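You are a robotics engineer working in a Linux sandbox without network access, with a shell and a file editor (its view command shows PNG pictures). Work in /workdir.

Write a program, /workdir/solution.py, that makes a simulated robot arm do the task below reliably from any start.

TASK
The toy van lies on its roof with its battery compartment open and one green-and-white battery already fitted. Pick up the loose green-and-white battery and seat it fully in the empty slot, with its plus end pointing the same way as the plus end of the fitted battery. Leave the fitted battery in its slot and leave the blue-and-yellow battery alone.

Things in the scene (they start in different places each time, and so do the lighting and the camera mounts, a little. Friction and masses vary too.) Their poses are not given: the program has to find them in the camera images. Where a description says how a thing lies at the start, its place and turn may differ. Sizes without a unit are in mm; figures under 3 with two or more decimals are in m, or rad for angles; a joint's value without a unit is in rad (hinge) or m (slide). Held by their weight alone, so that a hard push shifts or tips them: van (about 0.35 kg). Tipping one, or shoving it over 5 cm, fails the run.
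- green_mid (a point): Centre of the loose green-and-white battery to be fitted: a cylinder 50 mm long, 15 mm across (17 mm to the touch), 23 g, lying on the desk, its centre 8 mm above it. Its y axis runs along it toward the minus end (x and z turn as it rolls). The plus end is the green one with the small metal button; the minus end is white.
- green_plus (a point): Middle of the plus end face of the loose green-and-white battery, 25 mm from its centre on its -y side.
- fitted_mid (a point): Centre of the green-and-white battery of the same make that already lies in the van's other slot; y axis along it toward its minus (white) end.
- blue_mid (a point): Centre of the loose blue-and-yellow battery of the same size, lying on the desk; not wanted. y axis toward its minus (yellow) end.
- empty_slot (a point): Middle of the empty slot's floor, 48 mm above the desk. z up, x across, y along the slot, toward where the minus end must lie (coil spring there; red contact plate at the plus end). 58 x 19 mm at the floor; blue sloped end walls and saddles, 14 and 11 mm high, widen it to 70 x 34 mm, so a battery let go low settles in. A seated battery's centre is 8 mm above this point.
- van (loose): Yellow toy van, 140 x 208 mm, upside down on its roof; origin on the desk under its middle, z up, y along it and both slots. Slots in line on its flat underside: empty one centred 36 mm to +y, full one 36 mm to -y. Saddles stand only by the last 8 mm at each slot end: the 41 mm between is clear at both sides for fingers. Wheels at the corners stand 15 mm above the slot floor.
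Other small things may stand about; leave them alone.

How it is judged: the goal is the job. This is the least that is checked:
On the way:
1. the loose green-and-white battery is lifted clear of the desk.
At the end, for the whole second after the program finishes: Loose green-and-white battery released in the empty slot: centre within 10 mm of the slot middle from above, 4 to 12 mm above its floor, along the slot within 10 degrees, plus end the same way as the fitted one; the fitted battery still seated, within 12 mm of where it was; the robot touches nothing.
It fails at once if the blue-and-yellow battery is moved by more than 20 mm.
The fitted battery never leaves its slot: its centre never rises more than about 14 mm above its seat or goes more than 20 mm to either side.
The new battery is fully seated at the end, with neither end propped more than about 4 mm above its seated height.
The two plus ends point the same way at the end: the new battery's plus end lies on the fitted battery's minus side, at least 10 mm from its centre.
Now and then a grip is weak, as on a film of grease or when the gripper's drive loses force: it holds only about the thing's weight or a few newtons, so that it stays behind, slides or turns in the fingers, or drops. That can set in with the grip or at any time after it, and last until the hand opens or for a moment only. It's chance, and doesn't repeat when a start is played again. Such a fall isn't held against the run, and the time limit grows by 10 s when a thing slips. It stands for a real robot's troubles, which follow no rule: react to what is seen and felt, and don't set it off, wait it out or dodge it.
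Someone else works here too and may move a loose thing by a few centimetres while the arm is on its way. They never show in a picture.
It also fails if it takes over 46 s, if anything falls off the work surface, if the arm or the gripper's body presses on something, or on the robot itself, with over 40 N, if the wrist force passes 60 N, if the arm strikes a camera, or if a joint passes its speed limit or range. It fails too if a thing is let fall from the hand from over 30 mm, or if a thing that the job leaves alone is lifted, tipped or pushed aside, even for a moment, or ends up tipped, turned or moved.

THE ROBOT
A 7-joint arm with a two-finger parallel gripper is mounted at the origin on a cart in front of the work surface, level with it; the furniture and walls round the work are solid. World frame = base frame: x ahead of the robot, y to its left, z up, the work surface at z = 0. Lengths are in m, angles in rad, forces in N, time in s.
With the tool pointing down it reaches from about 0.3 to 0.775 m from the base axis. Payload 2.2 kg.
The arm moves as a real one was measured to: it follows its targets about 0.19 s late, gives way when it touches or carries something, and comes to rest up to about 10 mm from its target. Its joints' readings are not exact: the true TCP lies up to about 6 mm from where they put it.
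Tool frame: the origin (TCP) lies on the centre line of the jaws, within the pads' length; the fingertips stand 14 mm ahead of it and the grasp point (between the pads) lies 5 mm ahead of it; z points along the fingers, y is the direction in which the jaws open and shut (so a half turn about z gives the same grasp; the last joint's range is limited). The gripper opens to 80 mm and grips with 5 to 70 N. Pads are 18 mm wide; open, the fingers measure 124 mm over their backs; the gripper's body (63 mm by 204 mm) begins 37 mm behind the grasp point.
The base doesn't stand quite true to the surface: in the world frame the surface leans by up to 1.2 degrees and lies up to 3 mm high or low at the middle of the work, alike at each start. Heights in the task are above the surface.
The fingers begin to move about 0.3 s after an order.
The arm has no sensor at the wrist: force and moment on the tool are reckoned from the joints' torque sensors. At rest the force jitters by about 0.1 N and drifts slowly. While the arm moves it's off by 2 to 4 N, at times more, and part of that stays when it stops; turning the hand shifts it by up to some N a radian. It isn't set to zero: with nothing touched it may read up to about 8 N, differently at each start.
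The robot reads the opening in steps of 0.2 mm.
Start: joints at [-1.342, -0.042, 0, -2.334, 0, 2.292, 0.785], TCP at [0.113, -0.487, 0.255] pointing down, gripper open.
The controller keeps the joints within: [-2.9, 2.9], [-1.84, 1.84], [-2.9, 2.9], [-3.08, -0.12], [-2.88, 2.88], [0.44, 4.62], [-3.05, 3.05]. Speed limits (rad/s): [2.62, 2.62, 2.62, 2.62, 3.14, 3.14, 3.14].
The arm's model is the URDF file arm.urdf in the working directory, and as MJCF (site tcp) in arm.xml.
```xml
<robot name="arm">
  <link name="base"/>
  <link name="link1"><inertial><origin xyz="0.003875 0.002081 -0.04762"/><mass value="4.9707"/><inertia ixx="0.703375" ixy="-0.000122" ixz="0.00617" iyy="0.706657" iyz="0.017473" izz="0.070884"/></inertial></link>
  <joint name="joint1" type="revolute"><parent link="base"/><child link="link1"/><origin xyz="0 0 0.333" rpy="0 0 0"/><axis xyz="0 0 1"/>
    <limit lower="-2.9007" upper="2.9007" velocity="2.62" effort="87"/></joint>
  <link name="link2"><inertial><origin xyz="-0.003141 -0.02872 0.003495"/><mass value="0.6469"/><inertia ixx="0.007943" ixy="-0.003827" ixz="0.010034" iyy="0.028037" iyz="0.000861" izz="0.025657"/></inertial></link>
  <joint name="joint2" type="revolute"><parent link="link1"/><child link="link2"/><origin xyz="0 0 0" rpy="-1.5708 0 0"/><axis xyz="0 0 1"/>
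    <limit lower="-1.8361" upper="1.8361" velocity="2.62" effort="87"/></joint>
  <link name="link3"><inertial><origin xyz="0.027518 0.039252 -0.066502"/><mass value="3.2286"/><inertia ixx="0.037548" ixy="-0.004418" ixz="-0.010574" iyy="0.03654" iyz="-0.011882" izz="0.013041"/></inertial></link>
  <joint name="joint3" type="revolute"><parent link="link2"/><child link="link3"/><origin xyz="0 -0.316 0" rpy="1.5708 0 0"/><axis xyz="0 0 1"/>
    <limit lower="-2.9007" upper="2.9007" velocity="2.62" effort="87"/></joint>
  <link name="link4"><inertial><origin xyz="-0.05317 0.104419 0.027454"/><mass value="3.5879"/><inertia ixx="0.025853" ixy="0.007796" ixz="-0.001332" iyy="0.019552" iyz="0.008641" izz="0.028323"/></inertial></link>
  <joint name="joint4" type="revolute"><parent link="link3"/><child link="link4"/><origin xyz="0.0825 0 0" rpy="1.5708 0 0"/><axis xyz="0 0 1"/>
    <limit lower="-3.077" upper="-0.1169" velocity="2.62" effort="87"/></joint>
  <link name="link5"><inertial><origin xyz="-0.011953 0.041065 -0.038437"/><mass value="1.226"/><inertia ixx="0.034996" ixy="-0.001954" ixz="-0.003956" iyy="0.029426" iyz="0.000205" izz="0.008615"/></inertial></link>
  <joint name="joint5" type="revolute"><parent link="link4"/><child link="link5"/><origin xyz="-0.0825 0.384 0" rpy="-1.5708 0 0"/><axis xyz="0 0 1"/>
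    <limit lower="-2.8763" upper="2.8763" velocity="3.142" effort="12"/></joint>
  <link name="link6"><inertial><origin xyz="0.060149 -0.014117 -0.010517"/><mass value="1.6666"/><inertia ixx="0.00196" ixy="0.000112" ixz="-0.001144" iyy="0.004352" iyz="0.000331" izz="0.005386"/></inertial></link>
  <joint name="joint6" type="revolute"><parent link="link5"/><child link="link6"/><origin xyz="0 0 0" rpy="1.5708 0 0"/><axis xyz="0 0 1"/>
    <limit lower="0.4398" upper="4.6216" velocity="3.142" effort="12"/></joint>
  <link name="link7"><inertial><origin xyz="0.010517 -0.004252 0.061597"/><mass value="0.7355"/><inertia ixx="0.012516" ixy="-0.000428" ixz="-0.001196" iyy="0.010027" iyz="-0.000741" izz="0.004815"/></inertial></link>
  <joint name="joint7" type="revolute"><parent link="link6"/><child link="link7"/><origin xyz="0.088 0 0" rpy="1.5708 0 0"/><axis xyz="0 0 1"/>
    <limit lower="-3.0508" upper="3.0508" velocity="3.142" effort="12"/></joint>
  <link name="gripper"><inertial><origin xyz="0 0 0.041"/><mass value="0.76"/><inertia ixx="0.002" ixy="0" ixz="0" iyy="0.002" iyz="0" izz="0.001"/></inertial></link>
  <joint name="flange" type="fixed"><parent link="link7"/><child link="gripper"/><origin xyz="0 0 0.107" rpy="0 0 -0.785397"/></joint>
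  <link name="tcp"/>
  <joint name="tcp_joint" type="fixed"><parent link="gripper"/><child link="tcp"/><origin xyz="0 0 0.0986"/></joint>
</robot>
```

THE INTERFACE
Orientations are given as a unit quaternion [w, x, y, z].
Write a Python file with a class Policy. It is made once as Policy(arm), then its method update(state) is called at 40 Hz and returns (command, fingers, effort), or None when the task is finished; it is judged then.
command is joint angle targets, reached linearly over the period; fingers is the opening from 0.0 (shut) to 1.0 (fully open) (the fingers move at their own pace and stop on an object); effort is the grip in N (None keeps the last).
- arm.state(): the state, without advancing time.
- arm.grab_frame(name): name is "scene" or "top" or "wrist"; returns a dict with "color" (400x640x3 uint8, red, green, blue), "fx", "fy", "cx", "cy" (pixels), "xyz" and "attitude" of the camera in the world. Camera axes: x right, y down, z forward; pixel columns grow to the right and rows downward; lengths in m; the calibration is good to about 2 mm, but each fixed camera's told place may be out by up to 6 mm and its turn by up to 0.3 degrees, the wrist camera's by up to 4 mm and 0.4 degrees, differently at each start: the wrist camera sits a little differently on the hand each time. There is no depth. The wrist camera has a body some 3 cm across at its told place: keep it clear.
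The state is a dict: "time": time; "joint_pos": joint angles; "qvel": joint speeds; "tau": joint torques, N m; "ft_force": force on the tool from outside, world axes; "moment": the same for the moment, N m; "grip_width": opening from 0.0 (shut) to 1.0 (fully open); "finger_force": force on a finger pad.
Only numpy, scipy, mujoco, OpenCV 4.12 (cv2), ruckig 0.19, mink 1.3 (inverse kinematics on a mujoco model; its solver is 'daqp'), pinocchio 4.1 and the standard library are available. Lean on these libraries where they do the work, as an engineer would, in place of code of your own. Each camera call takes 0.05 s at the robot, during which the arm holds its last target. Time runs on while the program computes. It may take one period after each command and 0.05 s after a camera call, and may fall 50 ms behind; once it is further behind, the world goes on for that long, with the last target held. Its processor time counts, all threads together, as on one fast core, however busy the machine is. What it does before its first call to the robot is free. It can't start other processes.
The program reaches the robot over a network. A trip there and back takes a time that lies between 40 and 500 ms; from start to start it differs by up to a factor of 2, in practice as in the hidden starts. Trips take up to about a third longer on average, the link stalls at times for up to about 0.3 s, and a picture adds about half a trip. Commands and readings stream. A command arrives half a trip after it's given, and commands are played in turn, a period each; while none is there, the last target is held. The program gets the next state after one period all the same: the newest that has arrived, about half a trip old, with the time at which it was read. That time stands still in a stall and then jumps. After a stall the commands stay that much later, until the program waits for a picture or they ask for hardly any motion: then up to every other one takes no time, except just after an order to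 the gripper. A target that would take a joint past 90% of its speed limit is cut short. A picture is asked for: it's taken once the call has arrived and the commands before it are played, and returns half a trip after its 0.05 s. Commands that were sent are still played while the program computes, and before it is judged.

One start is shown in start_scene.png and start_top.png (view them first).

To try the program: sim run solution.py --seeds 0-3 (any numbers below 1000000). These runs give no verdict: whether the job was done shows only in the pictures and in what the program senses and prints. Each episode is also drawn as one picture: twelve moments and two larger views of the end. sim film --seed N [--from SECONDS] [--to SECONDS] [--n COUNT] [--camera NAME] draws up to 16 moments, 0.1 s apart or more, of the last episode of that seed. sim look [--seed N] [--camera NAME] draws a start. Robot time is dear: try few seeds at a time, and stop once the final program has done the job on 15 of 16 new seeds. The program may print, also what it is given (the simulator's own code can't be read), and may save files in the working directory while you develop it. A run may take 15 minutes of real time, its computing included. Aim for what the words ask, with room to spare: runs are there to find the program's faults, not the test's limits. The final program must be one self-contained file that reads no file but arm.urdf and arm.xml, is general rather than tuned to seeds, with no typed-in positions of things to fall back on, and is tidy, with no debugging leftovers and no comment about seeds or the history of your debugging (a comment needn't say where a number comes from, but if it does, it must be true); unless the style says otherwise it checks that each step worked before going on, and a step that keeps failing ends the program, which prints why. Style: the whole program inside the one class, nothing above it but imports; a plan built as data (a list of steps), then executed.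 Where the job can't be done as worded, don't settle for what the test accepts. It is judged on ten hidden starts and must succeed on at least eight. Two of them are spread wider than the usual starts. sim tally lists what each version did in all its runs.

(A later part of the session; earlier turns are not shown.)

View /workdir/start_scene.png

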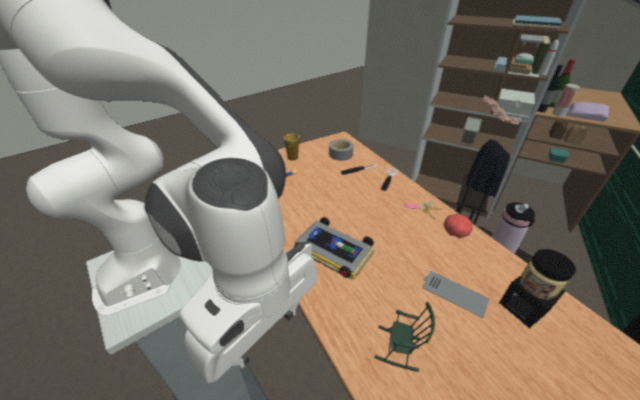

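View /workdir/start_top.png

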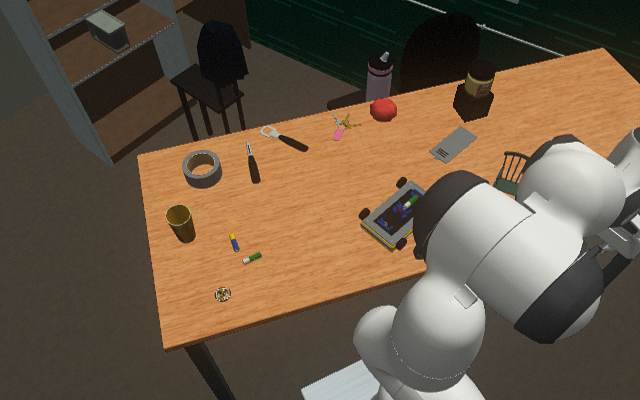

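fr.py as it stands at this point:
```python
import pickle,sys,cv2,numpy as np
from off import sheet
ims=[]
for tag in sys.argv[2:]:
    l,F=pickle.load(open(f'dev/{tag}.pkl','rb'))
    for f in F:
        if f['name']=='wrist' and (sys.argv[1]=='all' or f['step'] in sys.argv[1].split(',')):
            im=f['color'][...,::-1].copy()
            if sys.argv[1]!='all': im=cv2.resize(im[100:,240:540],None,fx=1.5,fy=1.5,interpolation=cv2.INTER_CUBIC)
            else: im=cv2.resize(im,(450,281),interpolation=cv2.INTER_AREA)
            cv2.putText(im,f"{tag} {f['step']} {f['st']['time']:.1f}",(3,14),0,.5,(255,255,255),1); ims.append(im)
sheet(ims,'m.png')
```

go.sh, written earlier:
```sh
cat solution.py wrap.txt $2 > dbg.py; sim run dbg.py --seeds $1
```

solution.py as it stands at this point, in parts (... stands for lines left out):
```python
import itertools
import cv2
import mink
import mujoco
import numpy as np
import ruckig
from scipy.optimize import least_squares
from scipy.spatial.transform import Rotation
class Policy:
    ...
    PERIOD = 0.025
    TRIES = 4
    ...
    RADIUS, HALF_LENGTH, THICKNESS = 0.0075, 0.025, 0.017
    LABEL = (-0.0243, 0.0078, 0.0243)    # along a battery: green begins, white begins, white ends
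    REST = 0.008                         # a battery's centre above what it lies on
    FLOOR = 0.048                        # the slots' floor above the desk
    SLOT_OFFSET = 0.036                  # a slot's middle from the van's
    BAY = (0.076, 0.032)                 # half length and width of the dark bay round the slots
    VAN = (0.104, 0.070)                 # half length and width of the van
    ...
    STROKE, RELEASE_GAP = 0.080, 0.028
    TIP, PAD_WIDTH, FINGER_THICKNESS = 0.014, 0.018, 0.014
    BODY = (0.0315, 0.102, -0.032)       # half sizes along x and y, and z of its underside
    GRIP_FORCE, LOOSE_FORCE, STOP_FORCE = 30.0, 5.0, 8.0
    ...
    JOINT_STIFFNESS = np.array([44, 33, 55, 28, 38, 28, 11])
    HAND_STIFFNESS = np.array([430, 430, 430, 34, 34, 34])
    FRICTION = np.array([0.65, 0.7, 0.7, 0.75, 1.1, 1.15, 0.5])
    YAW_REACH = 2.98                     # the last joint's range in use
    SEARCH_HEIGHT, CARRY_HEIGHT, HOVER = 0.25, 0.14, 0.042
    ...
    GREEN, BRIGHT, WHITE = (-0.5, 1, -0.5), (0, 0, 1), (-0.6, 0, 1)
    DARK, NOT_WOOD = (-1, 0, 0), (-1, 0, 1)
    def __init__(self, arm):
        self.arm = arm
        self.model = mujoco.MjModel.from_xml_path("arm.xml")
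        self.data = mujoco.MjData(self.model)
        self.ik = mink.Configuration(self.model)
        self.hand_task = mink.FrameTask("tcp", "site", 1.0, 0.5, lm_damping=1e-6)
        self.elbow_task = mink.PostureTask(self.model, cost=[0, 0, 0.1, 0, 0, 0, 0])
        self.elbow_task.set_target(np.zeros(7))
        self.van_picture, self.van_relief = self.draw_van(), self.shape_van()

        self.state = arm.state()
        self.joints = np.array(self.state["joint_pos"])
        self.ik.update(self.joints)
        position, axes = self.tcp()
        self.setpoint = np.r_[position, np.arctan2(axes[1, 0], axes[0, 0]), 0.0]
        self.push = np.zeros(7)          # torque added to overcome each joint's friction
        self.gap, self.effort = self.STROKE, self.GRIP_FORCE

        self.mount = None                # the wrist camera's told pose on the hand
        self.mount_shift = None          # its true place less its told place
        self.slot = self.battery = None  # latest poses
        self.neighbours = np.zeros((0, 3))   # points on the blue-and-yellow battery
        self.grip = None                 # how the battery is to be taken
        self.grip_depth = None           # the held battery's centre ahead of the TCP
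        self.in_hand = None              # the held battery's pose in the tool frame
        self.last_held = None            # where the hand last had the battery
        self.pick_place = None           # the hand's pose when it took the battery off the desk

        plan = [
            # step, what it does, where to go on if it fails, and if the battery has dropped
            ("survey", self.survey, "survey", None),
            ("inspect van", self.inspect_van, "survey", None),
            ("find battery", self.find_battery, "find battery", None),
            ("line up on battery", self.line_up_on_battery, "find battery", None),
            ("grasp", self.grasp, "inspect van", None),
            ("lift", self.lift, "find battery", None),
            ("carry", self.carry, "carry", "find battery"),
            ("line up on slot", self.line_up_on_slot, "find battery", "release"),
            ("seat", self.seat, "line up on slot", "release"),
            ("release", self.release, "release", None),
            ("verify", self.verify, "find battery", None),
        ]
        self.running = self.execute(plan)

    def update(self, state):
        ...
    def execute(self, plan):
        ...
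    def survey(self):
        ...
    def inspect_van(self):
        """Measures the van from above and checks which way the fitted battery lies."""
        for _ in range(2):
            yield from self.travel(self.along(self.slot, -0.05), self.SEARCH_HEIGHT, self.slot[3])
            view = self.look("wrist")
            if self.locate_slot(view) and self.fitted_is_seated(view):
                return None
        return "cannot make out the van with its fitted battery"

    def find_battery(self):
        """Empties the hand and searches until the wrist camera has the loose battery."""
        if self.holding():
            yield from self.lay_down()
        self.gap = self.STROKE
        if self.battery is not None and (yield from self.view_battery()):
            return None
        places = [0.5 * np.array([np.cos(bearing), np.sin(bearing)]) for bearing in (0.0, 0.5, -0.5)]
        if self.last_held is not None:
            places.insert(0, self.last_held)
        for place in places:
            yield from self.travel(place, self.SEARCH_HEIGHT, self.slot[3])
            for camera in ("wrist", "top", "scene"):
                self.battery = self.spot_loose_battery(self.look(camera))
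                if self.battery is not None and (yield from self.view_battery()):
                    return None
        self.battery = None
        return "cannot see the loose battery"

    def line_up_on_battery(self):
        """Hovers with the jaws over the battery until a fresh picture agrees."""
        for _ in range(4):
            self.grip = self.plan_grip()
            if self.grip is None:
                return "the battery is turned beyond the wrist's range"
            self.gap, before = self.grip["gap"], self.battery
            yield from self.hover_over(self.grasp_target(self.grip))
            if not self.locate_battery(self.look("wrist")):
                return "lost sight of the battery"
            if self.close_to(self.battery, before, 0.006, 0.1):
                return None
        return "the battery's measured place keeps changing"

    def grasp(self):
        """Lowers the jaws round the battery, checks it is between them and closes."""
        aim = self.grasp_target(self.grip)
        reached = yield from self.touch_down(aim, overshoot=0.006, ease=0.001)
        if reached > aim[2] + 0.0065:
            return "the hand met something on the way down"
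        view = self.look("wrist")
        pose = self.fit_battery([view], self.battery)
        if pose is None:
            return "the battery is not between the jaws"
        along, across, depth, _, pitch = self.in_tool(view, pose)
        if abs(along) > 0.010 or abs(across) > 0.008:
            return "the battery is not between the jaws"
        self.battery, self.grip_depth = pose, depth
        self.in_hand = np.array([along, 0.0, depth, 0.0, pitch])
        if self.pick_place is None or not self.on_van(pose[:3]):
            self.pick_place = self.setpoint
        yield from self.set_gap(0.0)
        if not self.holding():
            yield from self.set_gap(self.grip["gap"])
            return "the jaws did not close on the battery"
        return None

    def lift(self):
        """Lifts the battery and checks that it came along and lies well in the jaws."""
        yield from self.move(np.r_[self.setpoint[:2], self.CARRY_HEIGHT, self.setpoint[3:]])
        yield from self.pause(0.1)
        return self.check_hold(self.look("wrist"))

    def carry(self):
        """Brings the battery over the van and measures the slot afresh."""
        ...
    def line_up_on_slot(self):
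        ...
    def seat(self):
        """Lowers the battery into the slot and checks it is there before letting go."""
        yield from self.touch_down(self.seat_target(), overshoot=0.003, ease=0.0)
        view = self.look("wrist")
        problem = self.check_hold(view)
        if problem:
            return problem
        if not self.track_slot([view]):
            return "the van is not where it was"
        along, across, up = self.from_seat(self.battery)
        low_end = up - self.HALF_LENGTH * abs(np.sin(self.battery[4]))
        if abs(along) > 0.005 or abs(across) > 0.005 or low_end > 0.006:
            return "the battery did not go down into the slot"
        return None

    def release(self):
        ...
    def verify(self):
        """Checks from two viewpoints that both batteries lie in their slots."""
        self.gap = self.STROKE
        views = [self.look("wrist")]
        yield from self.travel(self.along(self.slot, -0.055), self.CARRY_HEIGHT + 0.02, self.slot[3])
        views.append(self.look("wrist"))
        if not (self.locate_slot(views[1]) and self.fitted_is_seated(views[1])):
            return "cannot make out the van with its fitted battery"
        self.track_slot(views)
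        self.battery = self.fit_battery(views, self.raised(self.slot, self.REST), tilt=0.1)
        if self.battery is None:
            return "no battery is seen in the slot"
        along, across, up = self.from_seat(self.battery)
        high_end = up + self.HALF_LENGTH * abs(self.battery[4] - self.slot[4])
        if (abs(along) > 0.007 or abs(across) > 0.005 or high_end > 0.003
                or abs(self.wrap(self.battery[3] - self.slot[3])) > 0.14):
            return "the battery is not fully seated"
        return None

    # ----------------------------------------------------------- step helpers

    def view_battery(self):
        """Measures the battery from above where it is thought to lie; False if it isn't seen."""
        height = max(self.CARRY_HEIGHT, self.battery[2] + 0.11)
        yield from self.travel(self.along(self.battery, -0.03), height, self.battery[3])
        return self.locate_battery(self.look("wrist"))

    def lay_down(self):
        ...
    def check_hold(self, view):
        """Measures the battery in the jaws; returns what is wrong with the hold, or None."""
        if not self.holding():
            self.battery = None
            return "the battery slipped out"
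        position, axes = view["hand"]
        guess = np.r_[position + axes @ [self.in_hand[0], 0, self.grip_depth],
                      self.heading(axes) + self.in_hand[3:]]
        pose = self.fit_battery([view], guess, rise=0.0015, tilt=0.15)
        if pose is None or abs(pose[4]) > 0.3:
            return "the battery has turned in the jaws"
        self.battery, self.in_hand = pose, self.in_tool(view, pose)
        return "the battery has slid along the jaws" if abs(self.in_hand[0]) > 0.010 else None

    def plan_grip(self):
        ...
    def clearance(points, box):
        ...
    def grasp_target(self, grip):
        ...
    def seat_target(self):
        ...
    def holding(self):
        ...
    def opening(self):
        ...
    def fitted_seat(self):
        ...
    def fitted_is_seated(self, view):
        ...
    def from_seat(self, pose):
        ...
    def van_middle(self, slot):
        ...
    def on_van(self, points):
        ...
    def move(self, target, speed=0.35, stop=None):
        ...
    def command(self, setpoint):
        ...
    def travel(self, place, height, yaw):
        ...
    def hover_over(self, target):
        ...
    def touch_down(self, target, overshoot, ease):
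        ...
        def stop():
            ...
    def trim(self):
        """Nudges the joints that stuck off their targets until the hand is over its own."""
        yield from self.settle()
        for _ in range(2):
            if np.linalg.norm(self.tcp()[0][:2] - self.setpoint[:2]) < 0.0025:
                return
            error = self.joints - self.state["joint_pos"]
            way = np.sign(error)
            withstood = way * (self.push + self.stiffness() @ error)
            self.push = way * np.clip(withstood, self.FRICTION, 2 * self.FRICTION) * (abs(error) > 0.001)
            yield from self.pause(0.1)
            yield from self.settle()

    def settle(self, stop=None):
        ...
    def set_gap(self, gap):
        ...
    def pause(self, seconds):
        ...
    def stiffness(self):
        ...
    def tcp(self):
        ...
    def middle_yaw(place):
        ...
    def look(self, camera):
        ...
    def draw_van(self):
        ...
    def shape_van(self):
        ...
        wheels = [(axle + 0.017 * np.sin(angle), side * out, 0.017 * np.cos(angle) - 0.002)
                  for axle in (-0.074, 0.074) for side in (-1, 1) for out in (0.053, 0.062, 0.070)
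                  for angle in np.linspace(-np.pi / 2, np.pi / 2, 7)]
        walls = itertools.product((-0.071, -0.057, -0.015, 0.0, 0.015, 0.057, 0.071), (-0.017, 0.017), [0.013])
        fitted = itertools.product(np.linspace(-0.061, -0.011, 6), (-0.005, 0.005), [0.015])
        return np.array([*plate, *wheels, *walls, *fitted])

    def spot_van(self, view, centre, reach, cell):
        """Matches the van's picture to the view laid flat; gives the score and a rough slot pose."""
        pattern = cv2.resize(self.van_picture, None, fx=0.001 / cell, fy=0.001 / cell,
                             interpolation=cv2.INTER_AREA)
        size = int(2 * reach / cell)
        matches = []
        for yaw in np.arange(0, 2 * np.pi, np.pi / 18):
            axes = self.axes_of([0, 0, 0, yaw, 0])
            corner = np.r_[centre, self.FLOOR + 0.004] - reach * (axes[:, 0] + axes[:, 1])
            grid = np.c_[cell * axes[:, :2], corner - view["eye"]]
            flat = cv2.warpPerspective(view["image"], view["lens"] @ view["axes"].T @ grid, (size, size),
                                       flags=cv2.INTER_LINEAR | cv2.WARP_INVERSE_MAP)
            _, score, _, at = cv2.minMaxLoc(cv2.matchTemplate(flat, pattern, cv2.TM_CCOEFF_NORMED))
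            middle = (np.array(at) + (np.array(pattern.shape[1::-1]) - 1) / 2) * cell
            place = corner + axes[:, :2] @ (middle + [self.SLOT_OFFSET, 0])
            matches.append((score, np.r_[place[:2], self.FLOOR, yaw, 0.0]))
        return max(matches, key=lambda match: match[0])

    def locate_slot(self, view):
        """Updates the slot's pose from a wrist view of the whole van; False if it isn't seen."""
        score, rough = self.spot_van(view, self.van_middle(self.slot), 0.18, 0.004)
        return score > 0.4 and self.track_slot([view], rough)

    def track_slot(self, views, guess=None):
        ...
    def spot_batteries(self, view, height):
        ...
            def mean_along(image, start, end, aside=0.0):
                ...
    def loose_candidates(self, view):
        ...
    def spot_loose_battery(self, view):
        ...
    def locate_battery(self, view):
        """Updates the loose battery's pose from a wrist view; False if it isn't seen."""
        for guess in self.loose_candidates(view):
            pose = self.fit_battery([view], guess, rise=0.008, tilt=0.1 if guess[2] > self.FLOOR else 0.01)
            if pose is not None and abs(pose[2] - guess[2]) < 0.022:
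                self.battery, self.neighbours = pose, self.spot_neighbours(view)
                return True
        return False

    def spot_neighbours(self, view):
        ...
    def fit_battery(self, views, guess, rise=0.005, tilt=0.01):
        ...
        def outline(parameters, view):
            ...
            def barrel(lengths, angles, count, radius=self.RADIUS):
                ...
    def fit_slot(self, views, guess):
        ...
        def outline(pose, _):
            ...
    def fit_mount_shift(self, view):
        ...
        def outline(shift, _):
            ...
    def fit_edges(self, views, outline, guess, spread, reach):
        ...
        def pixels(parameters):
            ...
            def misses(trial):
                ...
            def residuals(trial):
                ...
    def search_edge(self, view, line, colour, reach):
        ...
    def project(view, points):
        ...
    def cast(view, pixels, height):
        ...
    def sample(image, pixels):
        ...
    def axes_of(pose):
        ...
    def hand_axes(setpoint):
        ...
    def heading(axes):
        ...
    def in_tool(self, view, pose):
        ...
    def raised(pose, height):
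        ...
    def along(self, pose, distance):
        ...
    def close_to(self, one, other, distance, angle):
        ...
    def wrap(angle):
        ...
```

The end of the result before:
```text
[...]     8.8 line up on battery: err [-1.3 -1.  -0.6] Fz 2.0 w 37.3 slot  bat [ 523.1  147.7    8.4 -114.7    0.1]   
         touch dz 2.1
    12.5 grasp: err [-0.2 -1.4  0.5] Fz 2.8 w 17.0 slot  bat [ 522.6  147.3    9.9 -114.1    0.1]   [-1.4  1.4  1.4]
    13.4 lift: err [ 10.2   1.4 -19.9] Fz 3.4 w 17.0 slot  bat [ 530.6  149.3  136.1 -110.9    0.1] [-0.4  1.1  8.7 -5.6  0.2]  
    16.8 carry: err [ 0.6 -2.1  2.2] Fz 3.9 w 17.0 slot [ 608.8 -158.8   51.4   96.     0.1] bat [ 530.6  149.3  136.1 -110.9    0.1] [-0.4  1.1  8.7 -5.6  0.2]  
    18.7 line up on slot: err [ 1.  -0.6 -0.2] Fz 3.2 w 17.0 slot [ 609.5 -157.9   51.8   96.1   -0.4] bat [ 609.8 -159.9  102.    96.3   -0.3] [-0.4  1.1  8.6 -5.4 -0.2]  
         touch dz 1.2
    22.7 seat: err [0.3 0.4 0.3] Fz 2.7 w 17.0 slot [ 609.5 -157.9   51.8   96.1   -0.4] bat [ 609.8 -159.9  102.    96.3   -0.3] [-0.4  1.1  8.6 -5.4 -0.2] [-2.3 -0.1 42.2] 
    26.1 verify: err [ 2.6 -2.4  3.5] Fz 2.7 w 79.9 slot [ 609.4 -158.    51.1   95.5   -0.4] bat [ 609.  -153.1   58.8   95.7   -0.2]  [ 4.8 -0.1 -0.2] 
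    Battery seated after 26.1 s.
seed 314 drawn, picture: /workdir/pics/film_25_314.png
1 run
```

```bash
cd /workdir; sed -i 's/rise=0.0015, tilt=0.15/rise=0.003, tilt=0.1/' solution.py; sed -i 's/s.t0+0.25/s.t0+0.5/' f_*.txt; sed -i 's/+=0.010\*/+=0.017*/; s/t\[2\]+=0.008/t[2]+=0.014/' f_prop.txt
sed -i "s/<0.2)/<0.1)/" f_mid.txt
for p in "mid 315" "van 312" "seat 313" "prop 314"; do set -- $p; sh go.sh $2 f_$1.txt | grep -v "survey:\|release:" | awk '/INJECT|seat:/{f=1} f||/^seed|peaks|tag/' | cut -c1-190; done
```

```text
seed 315: ran (36.31 s, 0.72 s of it while the program computed)
  peaks (forces smoothed over 0.04 s; joint_speed as a share of its limit): {'wrist_N': 7.74, 'joint_speed': 0.65}
    tag 7422
    INJECT drop 14.0333
    15.2 carry: err [ 0.8 -0.4  2.9] Fz 2.0 w 5.9 slot [ 549.9 -219.5   50.1  107.7    0.2] bat None [0.9 0.6 8.2 1.  0.7]  
    15.2 s: 'carry' failed: the battery slipped out.
    18.6 find battery: err [0.8 3.7 0.5] Fz 2.0 w 79.9 slot  bat [ 660.  -187.8    9.2    2.1    0. ]   
    20.2 line up on battery: err [ 0.9  0.5 -0. ] Fz 1.2 w 41.1 slot  bat [ 658.3 -189.8    8.9    0.    -0.1]   
         touch dz 2.5
    23.7 grasp: err [0.5 2.2 1.5] Fz 2.9 w 16.3 slot  bat [ 657.7 -188.3    8.8   -0.5   -0.2]   [ 0.8 -0.9 -1.2]
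         grip {'turn': 0.33, 'roll': 0.0, 'shift': 0.0, 'gap': 0.041, 'depth': 0.007} depth 12.0
    24.5 lift: err [  9.3  -0.4 -39.5] Fz -0.2 w 16.4 slot  bat [ 664.8 -189.9  137.2   20.1   -0.5] [ 0.2  0.7  9.8  0.9 -0.7]  
    26.9 carry: err [ 1.2 -2.4 -1.1] Fz 2.6 w 16.4 slot [ 548.2 -218.2   52.5  107.6   -0.1] bat [ 664.8 -189.9  137.2   20.1   -0.5] [ 0.2  0.7  9.8  0.9 -0.7]  
    28.6 line up on slot: err [ 0.3 -1.5  0. ] Fz 0.8 w 16.4 slot [ 548.9 -217.1   52.9  107.7   -0.3] bat [ 549.8 -221.   102.   106.4   -1.1] [-1.   1.6 11.1 -0.3 -0.9]  
         touch dz -2.2
    31.1 seat: err [-0. -0.  1.] Fz 1.0 w 16.4 slot [ 548.7 -216.6   53.2  107.8   -0.5] bat [ 549.5 -218.1   59.8  106.4   -1.8] [-2.1  2.  11.5 -1.2 -1.8] [-1.7 -0.3 -1.5] 
    34.5 verify: err [ 1.7 -2.8  4.3] Fz 0.9 w 79.9 slot [ 548.5 -218.    51.3  107.3   -0.8] bat [ 547.9 -217.5   59.7  107.7   -1.4]  [0.5 0.5 0.5] 
    Battery seated after 34.5 s.
seed 315 drawn, picture: /workdir/pics/film_26_315.png
1 run
seed 312: ran (43.14 s, 0.78 s of it while the program computed)
  peaks (forces smoothed over 0.04 s; joint_speed as a share of its limit): {'wrist_N': 10.82, 'joint_speed': 0.65}; upsets: ['green was moved 31 mm at 5.0 s']
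    tag 9ce0
    INJECT drop 14.4833
    16.4 line up on slot: err [ 0.8 -2.   0.6] Fz 2.0 w 0.5 slot [ 484.6 -238.6   54.4   58.4    0.1] bat None [-0.5  1.   8.6  1.2 -0.5]  
    16.4 s: 'line up on slot' failed: the battery slipped out.
    19.9 verify: err [ 3.3 -4.4  0.8] Fz -0.8 w 79.9 slot [ 484.9 -238.6   52.9   58.4   -0.6] bat None   
    19.9 s: 'verify' failed: no battery is seen in the slot.
    23.9 find battery: err [ 0.4  3.9 -0.2] Fz -0.2 w 79.9 slot  bat [ 582.1 -146.8    8.8  -65.4    0. ]   
    26.0 line up on battery: err [ 0.7 -0.5 -0.4] Fz 1.0 w 35.5 slot  bat [ 579.8 -145.6    9.3  -65.3    0.1]   
         touch dz 1.7
    29.7 grasp: err [-0.9  0.5  0.9] Fz 0.1 w 16.1 slot  bat [ 579.9 -145.5   10.4  -65.2    0.3]   [-0.3 -2.5 -0.1]
         grip {'turn': -0.08, 'roll': -0.15, 'shift': 0.0, 'gap': 0.035, 'depth': 0.012} depth 14.0
    30.6 lift: err [ 6.7 -3.2 -7.7] Fz 2.3 w 16.1 slot  bat [ 587.3 -151.1  135.1  -67.1    1.7] [ 2.2  0.4 12.8  2.9  1.4]  
    33.2 carry: err [ 3.3 -4.4  1.2] Fz -1.7 w 16.1 slot [ 484.6 -238.6   54.3   58.4    0.1] bat [ 587.3 -151.1  135.1  -67.1    1.7] [ 2.2  0.4 12.8  2.9  1.4]  
    35.6 line up on slot: err [2.3 2.5 0.8] Fz -0.3 w 16.1 slot [ 485.4 -238.2   54.6   58.5   -0.6] bat [ 486.9 -236.   106.    58.6    1.5] [ 2.2  0.3 12.6  3.   1.5]  
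         touch dz -0.4
    38.0 seat: err [1.7 2.3 0.4] Fz -0.2 w 16.1 slot [ 484.9 -237.9   54.7   58.4   -0.8] bat [ 487.  -236.7   62.7   59.     0.7] [ 1.5  0.7 13.2  3.3  0.7] [ 2.  -1.1  0. ] 
    41.4 verify: err [ 3.  -6.1  4.9] Fz 0.8 w 78.0 slot [ 484.9 -238.5   53.4   58.3   -0.7] bat [ 486.7 -237.1   60.9   59.1   -0.5]  [ 2.1 -0.8 -0.5] 
    Battery seated after 41.4 s.
seed 312 drawn, picture: /workdir/pics/film_27_312.png
1 run
seed 313: ran (23.11 s, 0.38 s of it while the program computed)
  peaks (forces smoothed over 0.04 s; joint_speed as a share of its limit): {'wrist_N': 9.66, 'joint_speed': 0.42}; upsets: ['green was moved 16 mm at 4.2 s']
    tag a1b7
    INJECT drop 16.1
         touch dz 37.3
    17.8 seat: err [ 1.9 -0.4  2.5] Fz -4.0 w 0.5 slot [ 562.2 -117.6   51.9   84.9   -0.4] bat None [2.1 0.2 7.7 1.8 1.3]  
    17.8 s: 'seat' failed: the battery slipped out.
    21.4 verify: err [ 2.4 -3.5  2.4] Fz -4.7 w 79.9 slot [ 561.1 -118.    51.2   84.9   -0.2] bat [ 563.8 -112.9   58.9   83.1   -1.8]  [ 5.3 -2.1 -0.3] 
    Battery seated after 21.4 s.
seed 313 drawn, picture: /workdir/pics/film_28_313.png
1 run
seed 314: stopped at 46.00 s: out of time (46.0 s, 1.13 s of it while the program computed)
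  peaks (forces smoothed over 0.04 s; joint_speed as a share of its limit): {'wrist_N': 9.27, 'joint_speed': 0.67}; upsets: ['green was moved 18 mm at 5.3 s']
    tag 56ad
    22.9 seat: err [0.3 0.8 1.2] Fz 3.8 w 16.8 slot [ 609.5 -157.9   51.8   96.1   -0.4] bat [ 609.7 -159.6  102.4   96.3    0.2] [ 0.7  1.   8.  -5.   0.4] [-2.1 -0.  42.6] 
    26.4 verify: err [ 0.1 -2.7  4. ] Fz 2.0 w 79.9 slot [ 608.6 -158.3   51.2   96.    -0.2] bat None   
    26.4 s: 'verify' failed: no battery is seen in the slot.
    30.1 find battery: err [ 1.4 -1.  -1.6] Fz 2.8 w 79.9 slot  bat [ 608.3 -145.6   59.9   94.    13.3]   
    36.7 line up on battery: err [-1.5  0.3  0.9] Fz 2.4 w 35.5 slot  bat [ 611.3 -154.9   53.7   90.8   -0.5]   
         touch dz 5.9
    39.5 grasp: err [-0.5  0.   0.6] Fz 2.4 w 35.5 slot  bat [ 611.3 -154.9   53.7   90.8   -0.5]   [-1.4  1.4  1.4]
         grip {'turn': 0.08, 'roll': 0.0, 'shift': 0.0, 'gap': 0.035, 'depth': 0.007} depth 8.9
    39.5 s: 'grasp' failed: the battery is not between the jaws.
    41.8 inspect van: err [ 1.8 -3.   8.5] Fz 1.2 w 35.5 slot [ 609.5 -159.2   50.3   96.     0.3] bat [ 611.3 -154.9   53.7   90.8   -0.5]   
    43.4 find battery: err [ 0.2  3.1 -4.7] Fz 3.1 w 79.9 slot  bat [ 608.5 -145.7   59.8   94.    13.2]   
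seed 314 drawn, picture: /workdir/pics/film_29_314.png
1 run
```

```bash
cd /workdir; python3 fr.py all 56ad a1b7
```

View /workdir/m.png

```text
Traceback (most recent call last):
  File "/workdir/fr.py", line 5, in <module>
    l,F=pickle.load(open(f'dev/{tag}.pkl','rb'))
                    ~~~~^^^^^^^^^^^^^^^^^^^^^^^
FileNotFoundError: [Errno 2] No such file or directory: 'dev/56ad.pkl'
```

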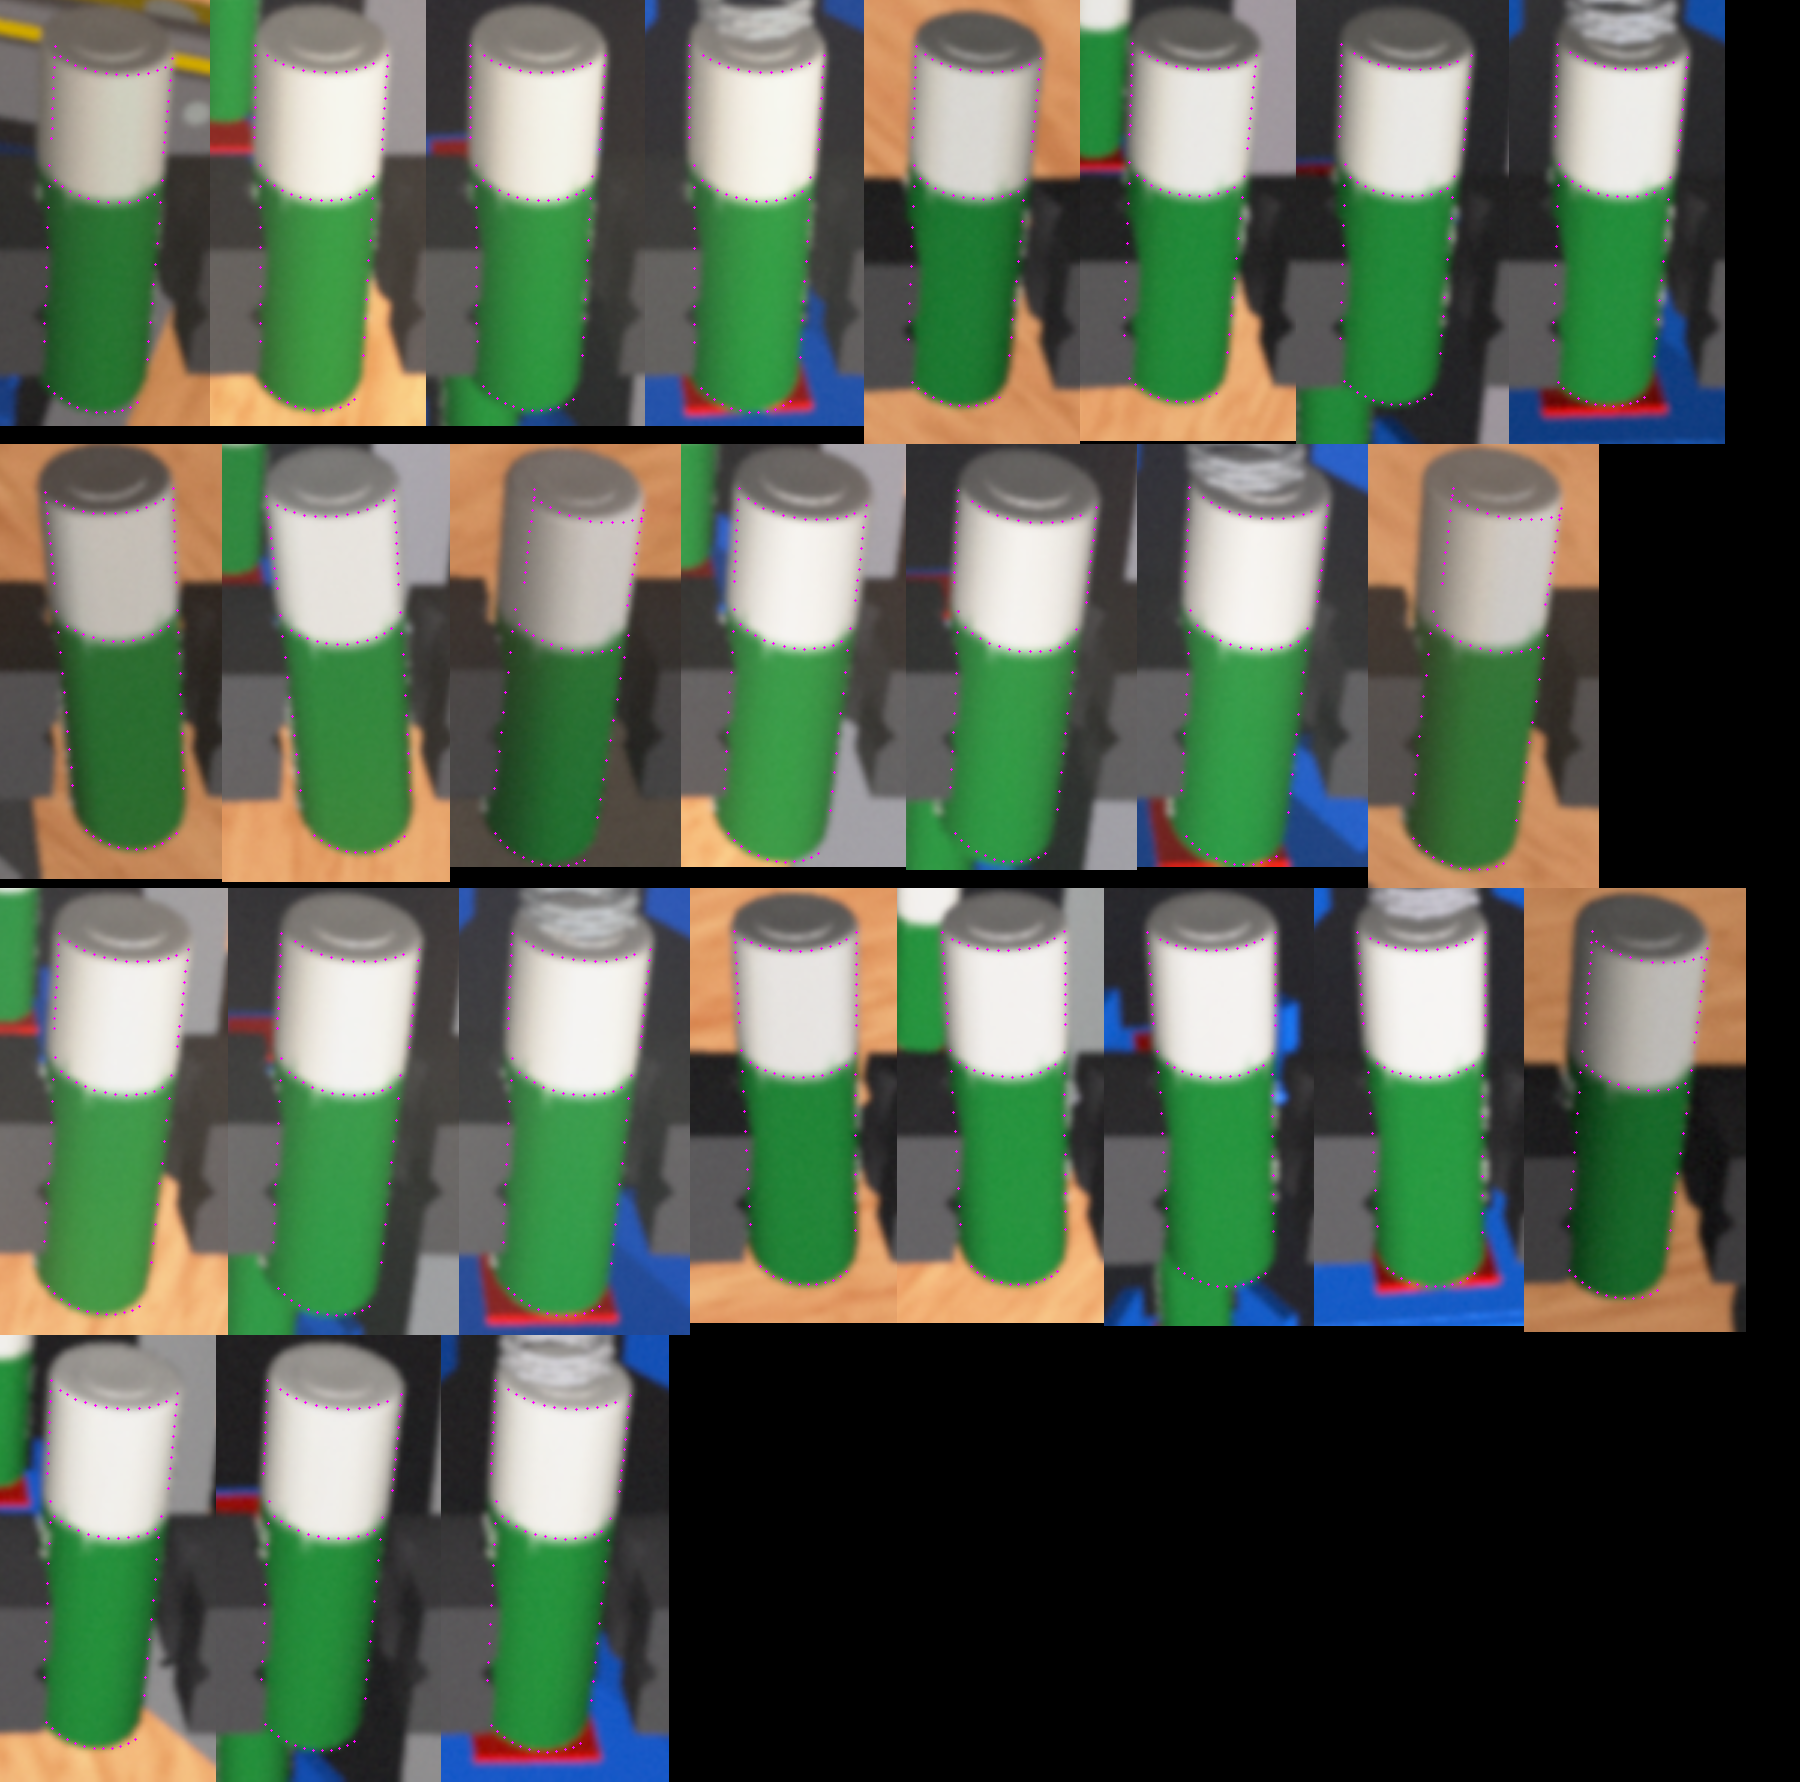

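```bash
cd /workdir; python3 - <<'E'
s=open('solution.py').read()
def rep(a,b):
    global s
    assert s.count(a)==1,(s.count(a),a); s=s.replace(a,b)
def between(a,b,new):
    global s
    i=s.index(a); j=s.index(b,i); s=s[:i]+new+s[j:]
rep('''            if not self.locate_battery(self.look("wrist")):
                return "lost sight of the battery"
''','''            view = self.look("wrist")
            pose = self.fit_battery([view], before)
            if pose is not None:
                self.battery = pose
            elif not self.locate_battery(view):
                return "lost sight of the battery"
''')
rep('''        yield from self.pause(0.1)
        return self.check_hold(self.look("wrist"))
''','''        yield from self.pause(0.1)
        if not self.holding():
            return "the battery stayed behind or dropped"
        return self.check_hold(self.look("wrist"))
''')
rep("yield from self.travel(place, self.SEARCH_HEIGHT, self.slot[3])","yield from self.travel(place, self.SEARCH_HEIGHT, self.setpoint[3])")
rep("if self.locate_slot(view) and self.fitted_is_seated(view):","if self.locate_slot(view, swing=np.pi) and self.fitted_is_seated(view):")
rep('''        """Checks from two viewpoints that both batteries lie in their slots."""''','''        """Checks from two viewpoints that the new battery lies level in its slot."""''')
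between('''        if not (self.locate_slot(views[1])''','''        along, across, up = self.from_seat(self.battery)
        high_end''','''        if not self.track_slot(views):
            self.locate_slot(views[1])
        self.battery = self.fit_battery(views, self.raised(self.slot, self.REST), tilt=0.1)
        if self.battery is None:
            self.battery = self.spot_loose_battery(views[1])
            return "the battery is not in its seat"
''')
rep('''    # ----------------------------------------------------------- step helpers
''','''    def check_fitted(self):
        """Checks that the other battery is still in its slot."""
        yield from self.pause(0.05)
        return None if self.fitted_is_seated(self.look("wrist")) else "it is not seen in its slot"

    # ----------------------------------------------------------- step helpers
''')
rep('''            ("verify", self.verify, "find battery", None),
''','''            ("verify", self.verify, "find battery", None),
            ("check fitted battery", self.check_fitted, "check fitted battery", None),
''')
rep("def spot_van(self, view, centre, reach, cell):","def spot_van(self, view, centre, reach, cell, heading=0.0, swing=np.pi):")
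rep("for yaw in np.arange(0, 2 * np.pi, np.pi / 18):\n            axes","for yaw in heading + np.arange(-swing, swing, np.pi / 18):\n            axes")
rep("def locate_slot(self, view):","def locate_slot(self, view, swing=np.pi / 3):")
rep("self.van_middle(self.slot), 0.18, 0.004)","self.van_middle(self.slot), 0.18, 0.004, self.slot[3], swing)")
rep('''        """Updates the loose battery's pose from a wrist view; False if it isn't seen."""
        for guess in self.loose_candidates(view):
''','''        """Updates the loose battery's pose from a wrist view, trying the nearest candidate first."""
        expected = self.battery[:3]
        for guess in sorted(self.loose_candidates(view), key=lambda pose: np.linalg.norm(pose[:3] - expected)):
''')
rep("        \"\"\"Measures the battery from above where it is thought to lie; False if it isn't seen.\"\"\"","        \"\"\"Measures the battery from above where it is thought to lie; False if it isn't there.\"\"\"")
open('solution.py','w').write(s)
s=open('wrap.txt').read()
s=s.replace("(st['time']>44.5 and len(s.log)%200==0)","(st['time']>45.3 and not os.path.exists(f'dev/{s.tag}.pkl'))")
open('wrap.txt','w').write(s)
E
sh go.sh 314 f_prop.txt | grep -v "survey:\|release:" | cut -c1-190
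cat > f_turn.txt <<'E'
_B2 = Policy
class Policy(_B2):
    once=True
    def plan_grip(s):
        g=super().plan_grip()
        if s.once: g['shift']=0.008
        return g
    def lift(s):
        r=yield from super().lift()
        if s.once:
            s.once=False; s.gap=0.0; return 'INJECTED bad hold'
        return r
E
sh go.sh 316 f_turn.txt | grep -v "survey:\|release:" | cut -c1-190;  sh go.sh 317 f_mid.txt | grep -v "survey:\|release:" | cut -c1-190
```

```text
seed 314: stopped at 46.00 s: out of time (46.0 s, 0.54 s of it while the program computed)
  peaks (forces smoothed over 0.04 s; joint_speed as a share of its limit): {'wrist_N': 9.13, 'joint_speed': 0.67}; upsets: ['green was moved 18 mm at 5.3 s']
  printed:
    tag 3a7b
    3.5 inspect van: err [2.4 1.5 1.1] Fz 4.8 w 79.9 slot [ 609.7 -159.2   50.3   96.1    0.3] bat [ 515.7  124.9    8.  -113.7    0. ]   
    6.9 find battery: err [-2.   2.4 -0.3] Fz 3.5 w 79.9 slot  bat [ 524.5  147.1    6.9 -114.7    0.1]   
    8.5 line up on battery: err [-1.8 -1.2 -0. ] Fz 3.0 w 37.3 slot  bat [ 523.2  147.8    8.3 -114.8    0.1]   
         touch dz 2.1
    12.2 grasp: err [-0.3 -1.1  0.5] Fz 2.6 w 17.0 slot  bat [ 522.6  147.2   10.  -114.     0.2]   [-1.4  1.4  1.4]
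         grip {'turn': 0.17, 'roll': 0.0, 'shift': 0.0, 'gap': 0.037, 'depth': 0.007} depth 8.9
    13.2 lift: err [ 10.3   1.8 -23.5] Fz 3.3 w 17.0 slot  bat [ 530.8  149.3  137.1 -110.4    0.3] [ 0.1  1.2  8.6 -5.3  0.3]  
    16.6 carry: err [ 0.6 -2.1  2.2] Fz 2.9 w 17.0 slot [ 608.8 -158.8   51.4   96.     0.1] bat [ 530.8  149.3  137.1 -110.4    0.3] [ 0.1  1.2  8.6 -5.3  0.3]  
    18.5 line up on slot: err [ 1.  -0.7 -0.1] Fz 1.8 w 17.0 slot [ 609.5 -157.9   51.8   96.1   -0.3] bat [ 609.8 -159.8  102.2   96.2   -0.1] [ 0.2  1.1  8.4 -5.2  0. ]  
         touch dz -1.2
    22.9 seat: err [0.1 0.8 1.1] Fz 3.9 w 17.0 slot [ 609.5 -157.9   51.8   96.1   -0.3] bat [ 609.8 -159.8  102.2   96.2   -0.1] [ 0.2  1.1  8.4 -5.2  0. ] [-2.3 -0.  42.4] 
    26.4 verify: err [-0.1 -2.3  3.6] Fz 2.1 w 79.9 slot [ 608.6 -158.4   51.    96.    -0.4] bat [ 608.1 -144.8   56.    91.4    0. ]  [13.5 -0.8 -2.9] 
    26.4 s: 'verify' failed: the battery is not in its seat.
    28.1 find battery: err [ 3.6  3.2 -0.5] Fz 1.9 w 79.9 slot  bat [ 608.4 -145.8   58.8   94.3   13.2]   
    30.6 line up on battery: err [1.5 0.1 0.4] Fz 1.7 w 33.9 slot  bat [ 609.4 -147.8   59.4   94.    13.6]   
         touch dz 1.4
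    34.4 grasp: err [0.4 1.5 0.7] Fz 3.9 w 16.1 slot  bat [ 609.6 -148.    61.9   93.8   14.3]   [-1.4  1.4  1.4]
         grip {'turn': 0.0, 'roll': 0.0, 'shift': -0.005, 'gap': 0.034, 'depth': 0.007} depth 6.4
    35.2 lift: err [  3.2   0.8 -18.5] Fz 3.1 w 16.1 slot  bat [ 609.6 -148.    61.9   93.8   14.3] [ 3.1  0.   6.4  0.  14.3]  
    35.2 s: 'lift' failed: the battery has turned in the jaws.
         touch dz -0.1
    44.4 find battery: err [0.3 2.5 3.8] Fz 3.6 w 79.9 slot  bat [ 520.6  139.5    8.2 -105.1    0. ]   
seed 314 drawn, picture: /workdir/pics/film_30_314.png
1 run
seed 316: ran (42.74 s, 0.41 s of it while the program computed)
  peaks (forces smoothed over 0.04 s; joint_speed as a share of its limit): {'wrist_N': 8.76, 'joint_speed': 0.69}; upsets: ['green was moved 19 mm at 5.7 s']
  printed:
    tag 3307
    3.4 inspect van: err [2.6 1.9 1.4] Fz -0.5 w 79.9 slot [ 607.7 -263.5   51.1   92.5    0.1] bat [ 534.5  213.9    8.  -107.4    0. ]   
    7.0 find battery: err [-3.1  0.3 -0.5] Fz -2.3 w 79.9 slot  bat [ 559.5  206.7    7.4 -106.1    0.1]   
    9.4 line up on battery: err [-0.1  2.2 -0.7] Fz -0.5 w 35.5 slot  bat [ 557.4  206.4    8.3 -105.9    0.2]   
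         touch dz 1.5
    13.5 grasp: err [-1.1  0.5  0.5] Fz -2.7 w 16.1 slot  bat [ 557.1  205.6    9.8 -105.7    0.3]   [-3.8 -0.4  0.9]
         grip {'turn': 0.08, 'roll': 0.0, 'shift': 0.008, 'gap': 0.035, 'depth': 0.007} depth 8.5
    14.5 lift: err [  8.5   3.9 -38. ] Fz -0.1 w 15.9 slot  bat [563.6 208.9 136.4 -99.9   4.8] [-6.5  0.7  9.7  1.6  4.9]  
    14.5 s: 'lift' failed: INJECTED bad hold.
         touch dz 3.1
    21.2 find battery: err [-0.3  2.   4. ] Fz -0.6 w 79.9 slot  bat [ 556.9  206.8    7.2 -101.3    0.1]   
    24.0 line up on battery: err [-0.4 -0.  -0.1] Fz -0.2 w 33.9 slot  bat [ 555.6  207.1    8.2 -101.4    0.2]   
         touch dz 1.5
    27.7 grasp: err [-0.6 -0.8  0.6] Fz -0.6 w 15.9 slot  bat [ 555.3  206.4    9.4 -101.2    0.4]   [-3.8 -0.4  0.9]
         grip {'turn': 0.0, 'roll': 0.0, 'shift': 0.0, 'gap': 0.034, 'depth': 0.007} depth 9.0
    28.7 lift: err [  9.3   2.9 -21.8] Fz -1.4 w 15.9 slot  bat [ 562.5  208.7  138.8 -100.2    0.7] [0.7 0.5 7.9 1.2 0.7]  
    32.2 carry: err [ 0.1 -1.5  2.7] Fz 0.1 w 15.9 slot [ 606.8 -262.6   52.    92.5   -0.2] bat [ 562.5  208.7  138.8 -100.2    0.7] [0.7 0.5 7.9 1.2 0.7]  
    34.2 line up on slot: err [ 0.4 -2.1  0.6] Fz -2.9 w 15.9 slot [ 607.2 -261.7   52.7   92.6   -0.5] bat [ 606.7 -265.6  102.6   91.1    0.4] [ 0.1  0.1  8.6 -0.1  0.5]  
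         touch dz -0.4
    36.8 seat: err [-0.5  0.5  0.7] Fz -0.6 w 15.9 slot [ 606.8 -261.1   52.9   92.6   -0.8] bat [ 606.8 -260.4   61.9   93.4    0.9] [0.9 0.2 7.8 1.  1. ] [ 0.6 -0.   1. ] 
    40.5 verify: err [ 0.7 -5.1  4.5] Fz -1.0 w 78.5 slot [ 606.9 -262.2   51.4   92.3   -0.9] bat [ 606.  -262.6   59.3   92.3   -2.2]  [-0.5  0.9 -0.1] 
    41.0 check fitted battery: err [ 1.9 -2.5  4.4] Fz -1.3 w 79.9 slot  bat [ 606.  -262.6   59.3   92.3   -2.2]   
    Battery seated after 41.0 s.
seed 316 drawn, picture: /workdir/pics/film_31_316.png
1 run
seed 317: stopped at 46.00 s: out of time (46.0 s, 0.41 s of it while the program computed)
  peaks (forces smoothed over 0.04 s; joint_speed as a share of its limit): {'wrist_N': 10.04, 'joint_speed': 0.5}; upsets: ['green was moved 32 mm at 5.2 s']
  printed:
    tag f69b
    3.6 inspect van: err [2.3 1.9 1.3] Fz 2.8 w 79.9 slot [ 595.1 -218.1   49.2  112.4    0.1] bat [586.8  90.8   8.   60.1   0. ]   
    6.1 find battery: err [-0.2  3.1  0. ] Fz 1.5 w 79.9 slot  bat [599.4 120.9   7.7  63.4   0.1]   
    8.5 line up on battery: err [ 1.9 -0.9  0.9] Fz 1.8 w 33.9 slot  bat [599.8 120.6   9.3  63.5   0.2]   
         touch dz 0.3
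    12.3 grasp: err [ 0.7 -1.1  1.2] Fz 1.2 w 15.9 slot  bat [599.8 121.9  10.8  63.7   0.4]   [ 1.8 -0.2 -0.7]
         grip {'turn': 0.0, 'roll': 0.0, 'shift': 0.0, 'gap': 0.034, 'depth': 0.007} depth 8.1
    13.4 lift: err [ 11.    0.9 -13.7] Fz 2.0 w 15.9 slot  bat [609.  122.3 140.6  63.5   0.4] [2.1 0.7 7.5 0.3 0.2]  
    INJECT drop 14.7083
    16.0 carry: err [ 0.2 -1.7  2.5] Fz 2.6 w 3.7 slot [ 595.1 -218.1   49.2  112.4    0.1] bat None [2.1 0.7 7.5 0.3 0.2]  
    16.0 s: 'carry' failed: the battery slipped out.
    19.0 find battery: err [-0.7 -0.9 -4. ] Fz 1.6 w 79.9 slot  bat [ 456.7 -347.1   13.7  131.     0.1]   
    21.6 line up on battery: err [0.3 0.  0.1] Fz 4.1 w 33.9 slot  bat [ 457.  -345.8   15.1  131.2    0.2]   
         touch dz 0.7
    25.6 grasp: err [0.1 1.1 0.9] Fz 2.7 w 15.9 slot  bat [ 459.4 -345.4   12.8  132.     0.3]   [ 1.8 -0.2 -0.7]
         grip {'turn': 0.0, 'roll': 0.0, 'shift': 0.0, 'gap': 0.034, 'depth': 0.007} depth 11.8
    26.6 lift: err [  4.9  -2.5 -71.1] Fz -0.7 w 15.9 slot  bat [ 462.8 -348.   136.7  132.9    3.3] [3.3 0.2 6.5 1.7 3.5]  
    28.6 carry: err [2.6 4.4 1.8] Fz -0.6 w 15.9 slot [ 594.  -215.2   51.4  112.4   -0.2] bat [ 462.8 -348.   136.7  132.9    3.3] [3.3 0.2 6.5 1.7 3.5]  
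    30.6 line up on slot: err [ 0.6 -2.1  1.1] Fz 1.9 w 15.9 slot [ 594.  -215.2   51.4  112.4   -0.2] bat [ 462.8 -348.   136.7  132.9    3.3] [3.3 0.2 6.5 1.7 3.5]  
    30.6 s: 'line up on slot' failed: the battery has turned in the jaws.
         touch dz 0.7
    38.9 find battery: err [2.  1.4 3.1] Fz 1.3 w 79.9 slot  bat [ 457.8 -346.8   13.4  130.5    0. ]   
    41.5 line up on battery: err [ 1.6  1.  -0.8] Fz 2.6 w 33.9 slot  bat [ 457.7 -345.2   15.   130.8    0.2]   
         touch dz 0.6
    45.4 grasp: err [-0.1  0.9  0.9] Fz 1.7 w 15.9 slot  bat [ 460.4 -344.8   12.6  131.4    0.3]   [ 1.8 -0.2 -0.7]
         grip {'turn': 0.0, 'roll': 0.0, 'shift': 0.0, 'gap': 0.034, 'depth': 0.007} depth 12.0
seed 317 drawn, picture: /workdir/pics/film_32_317.png
1 run
```

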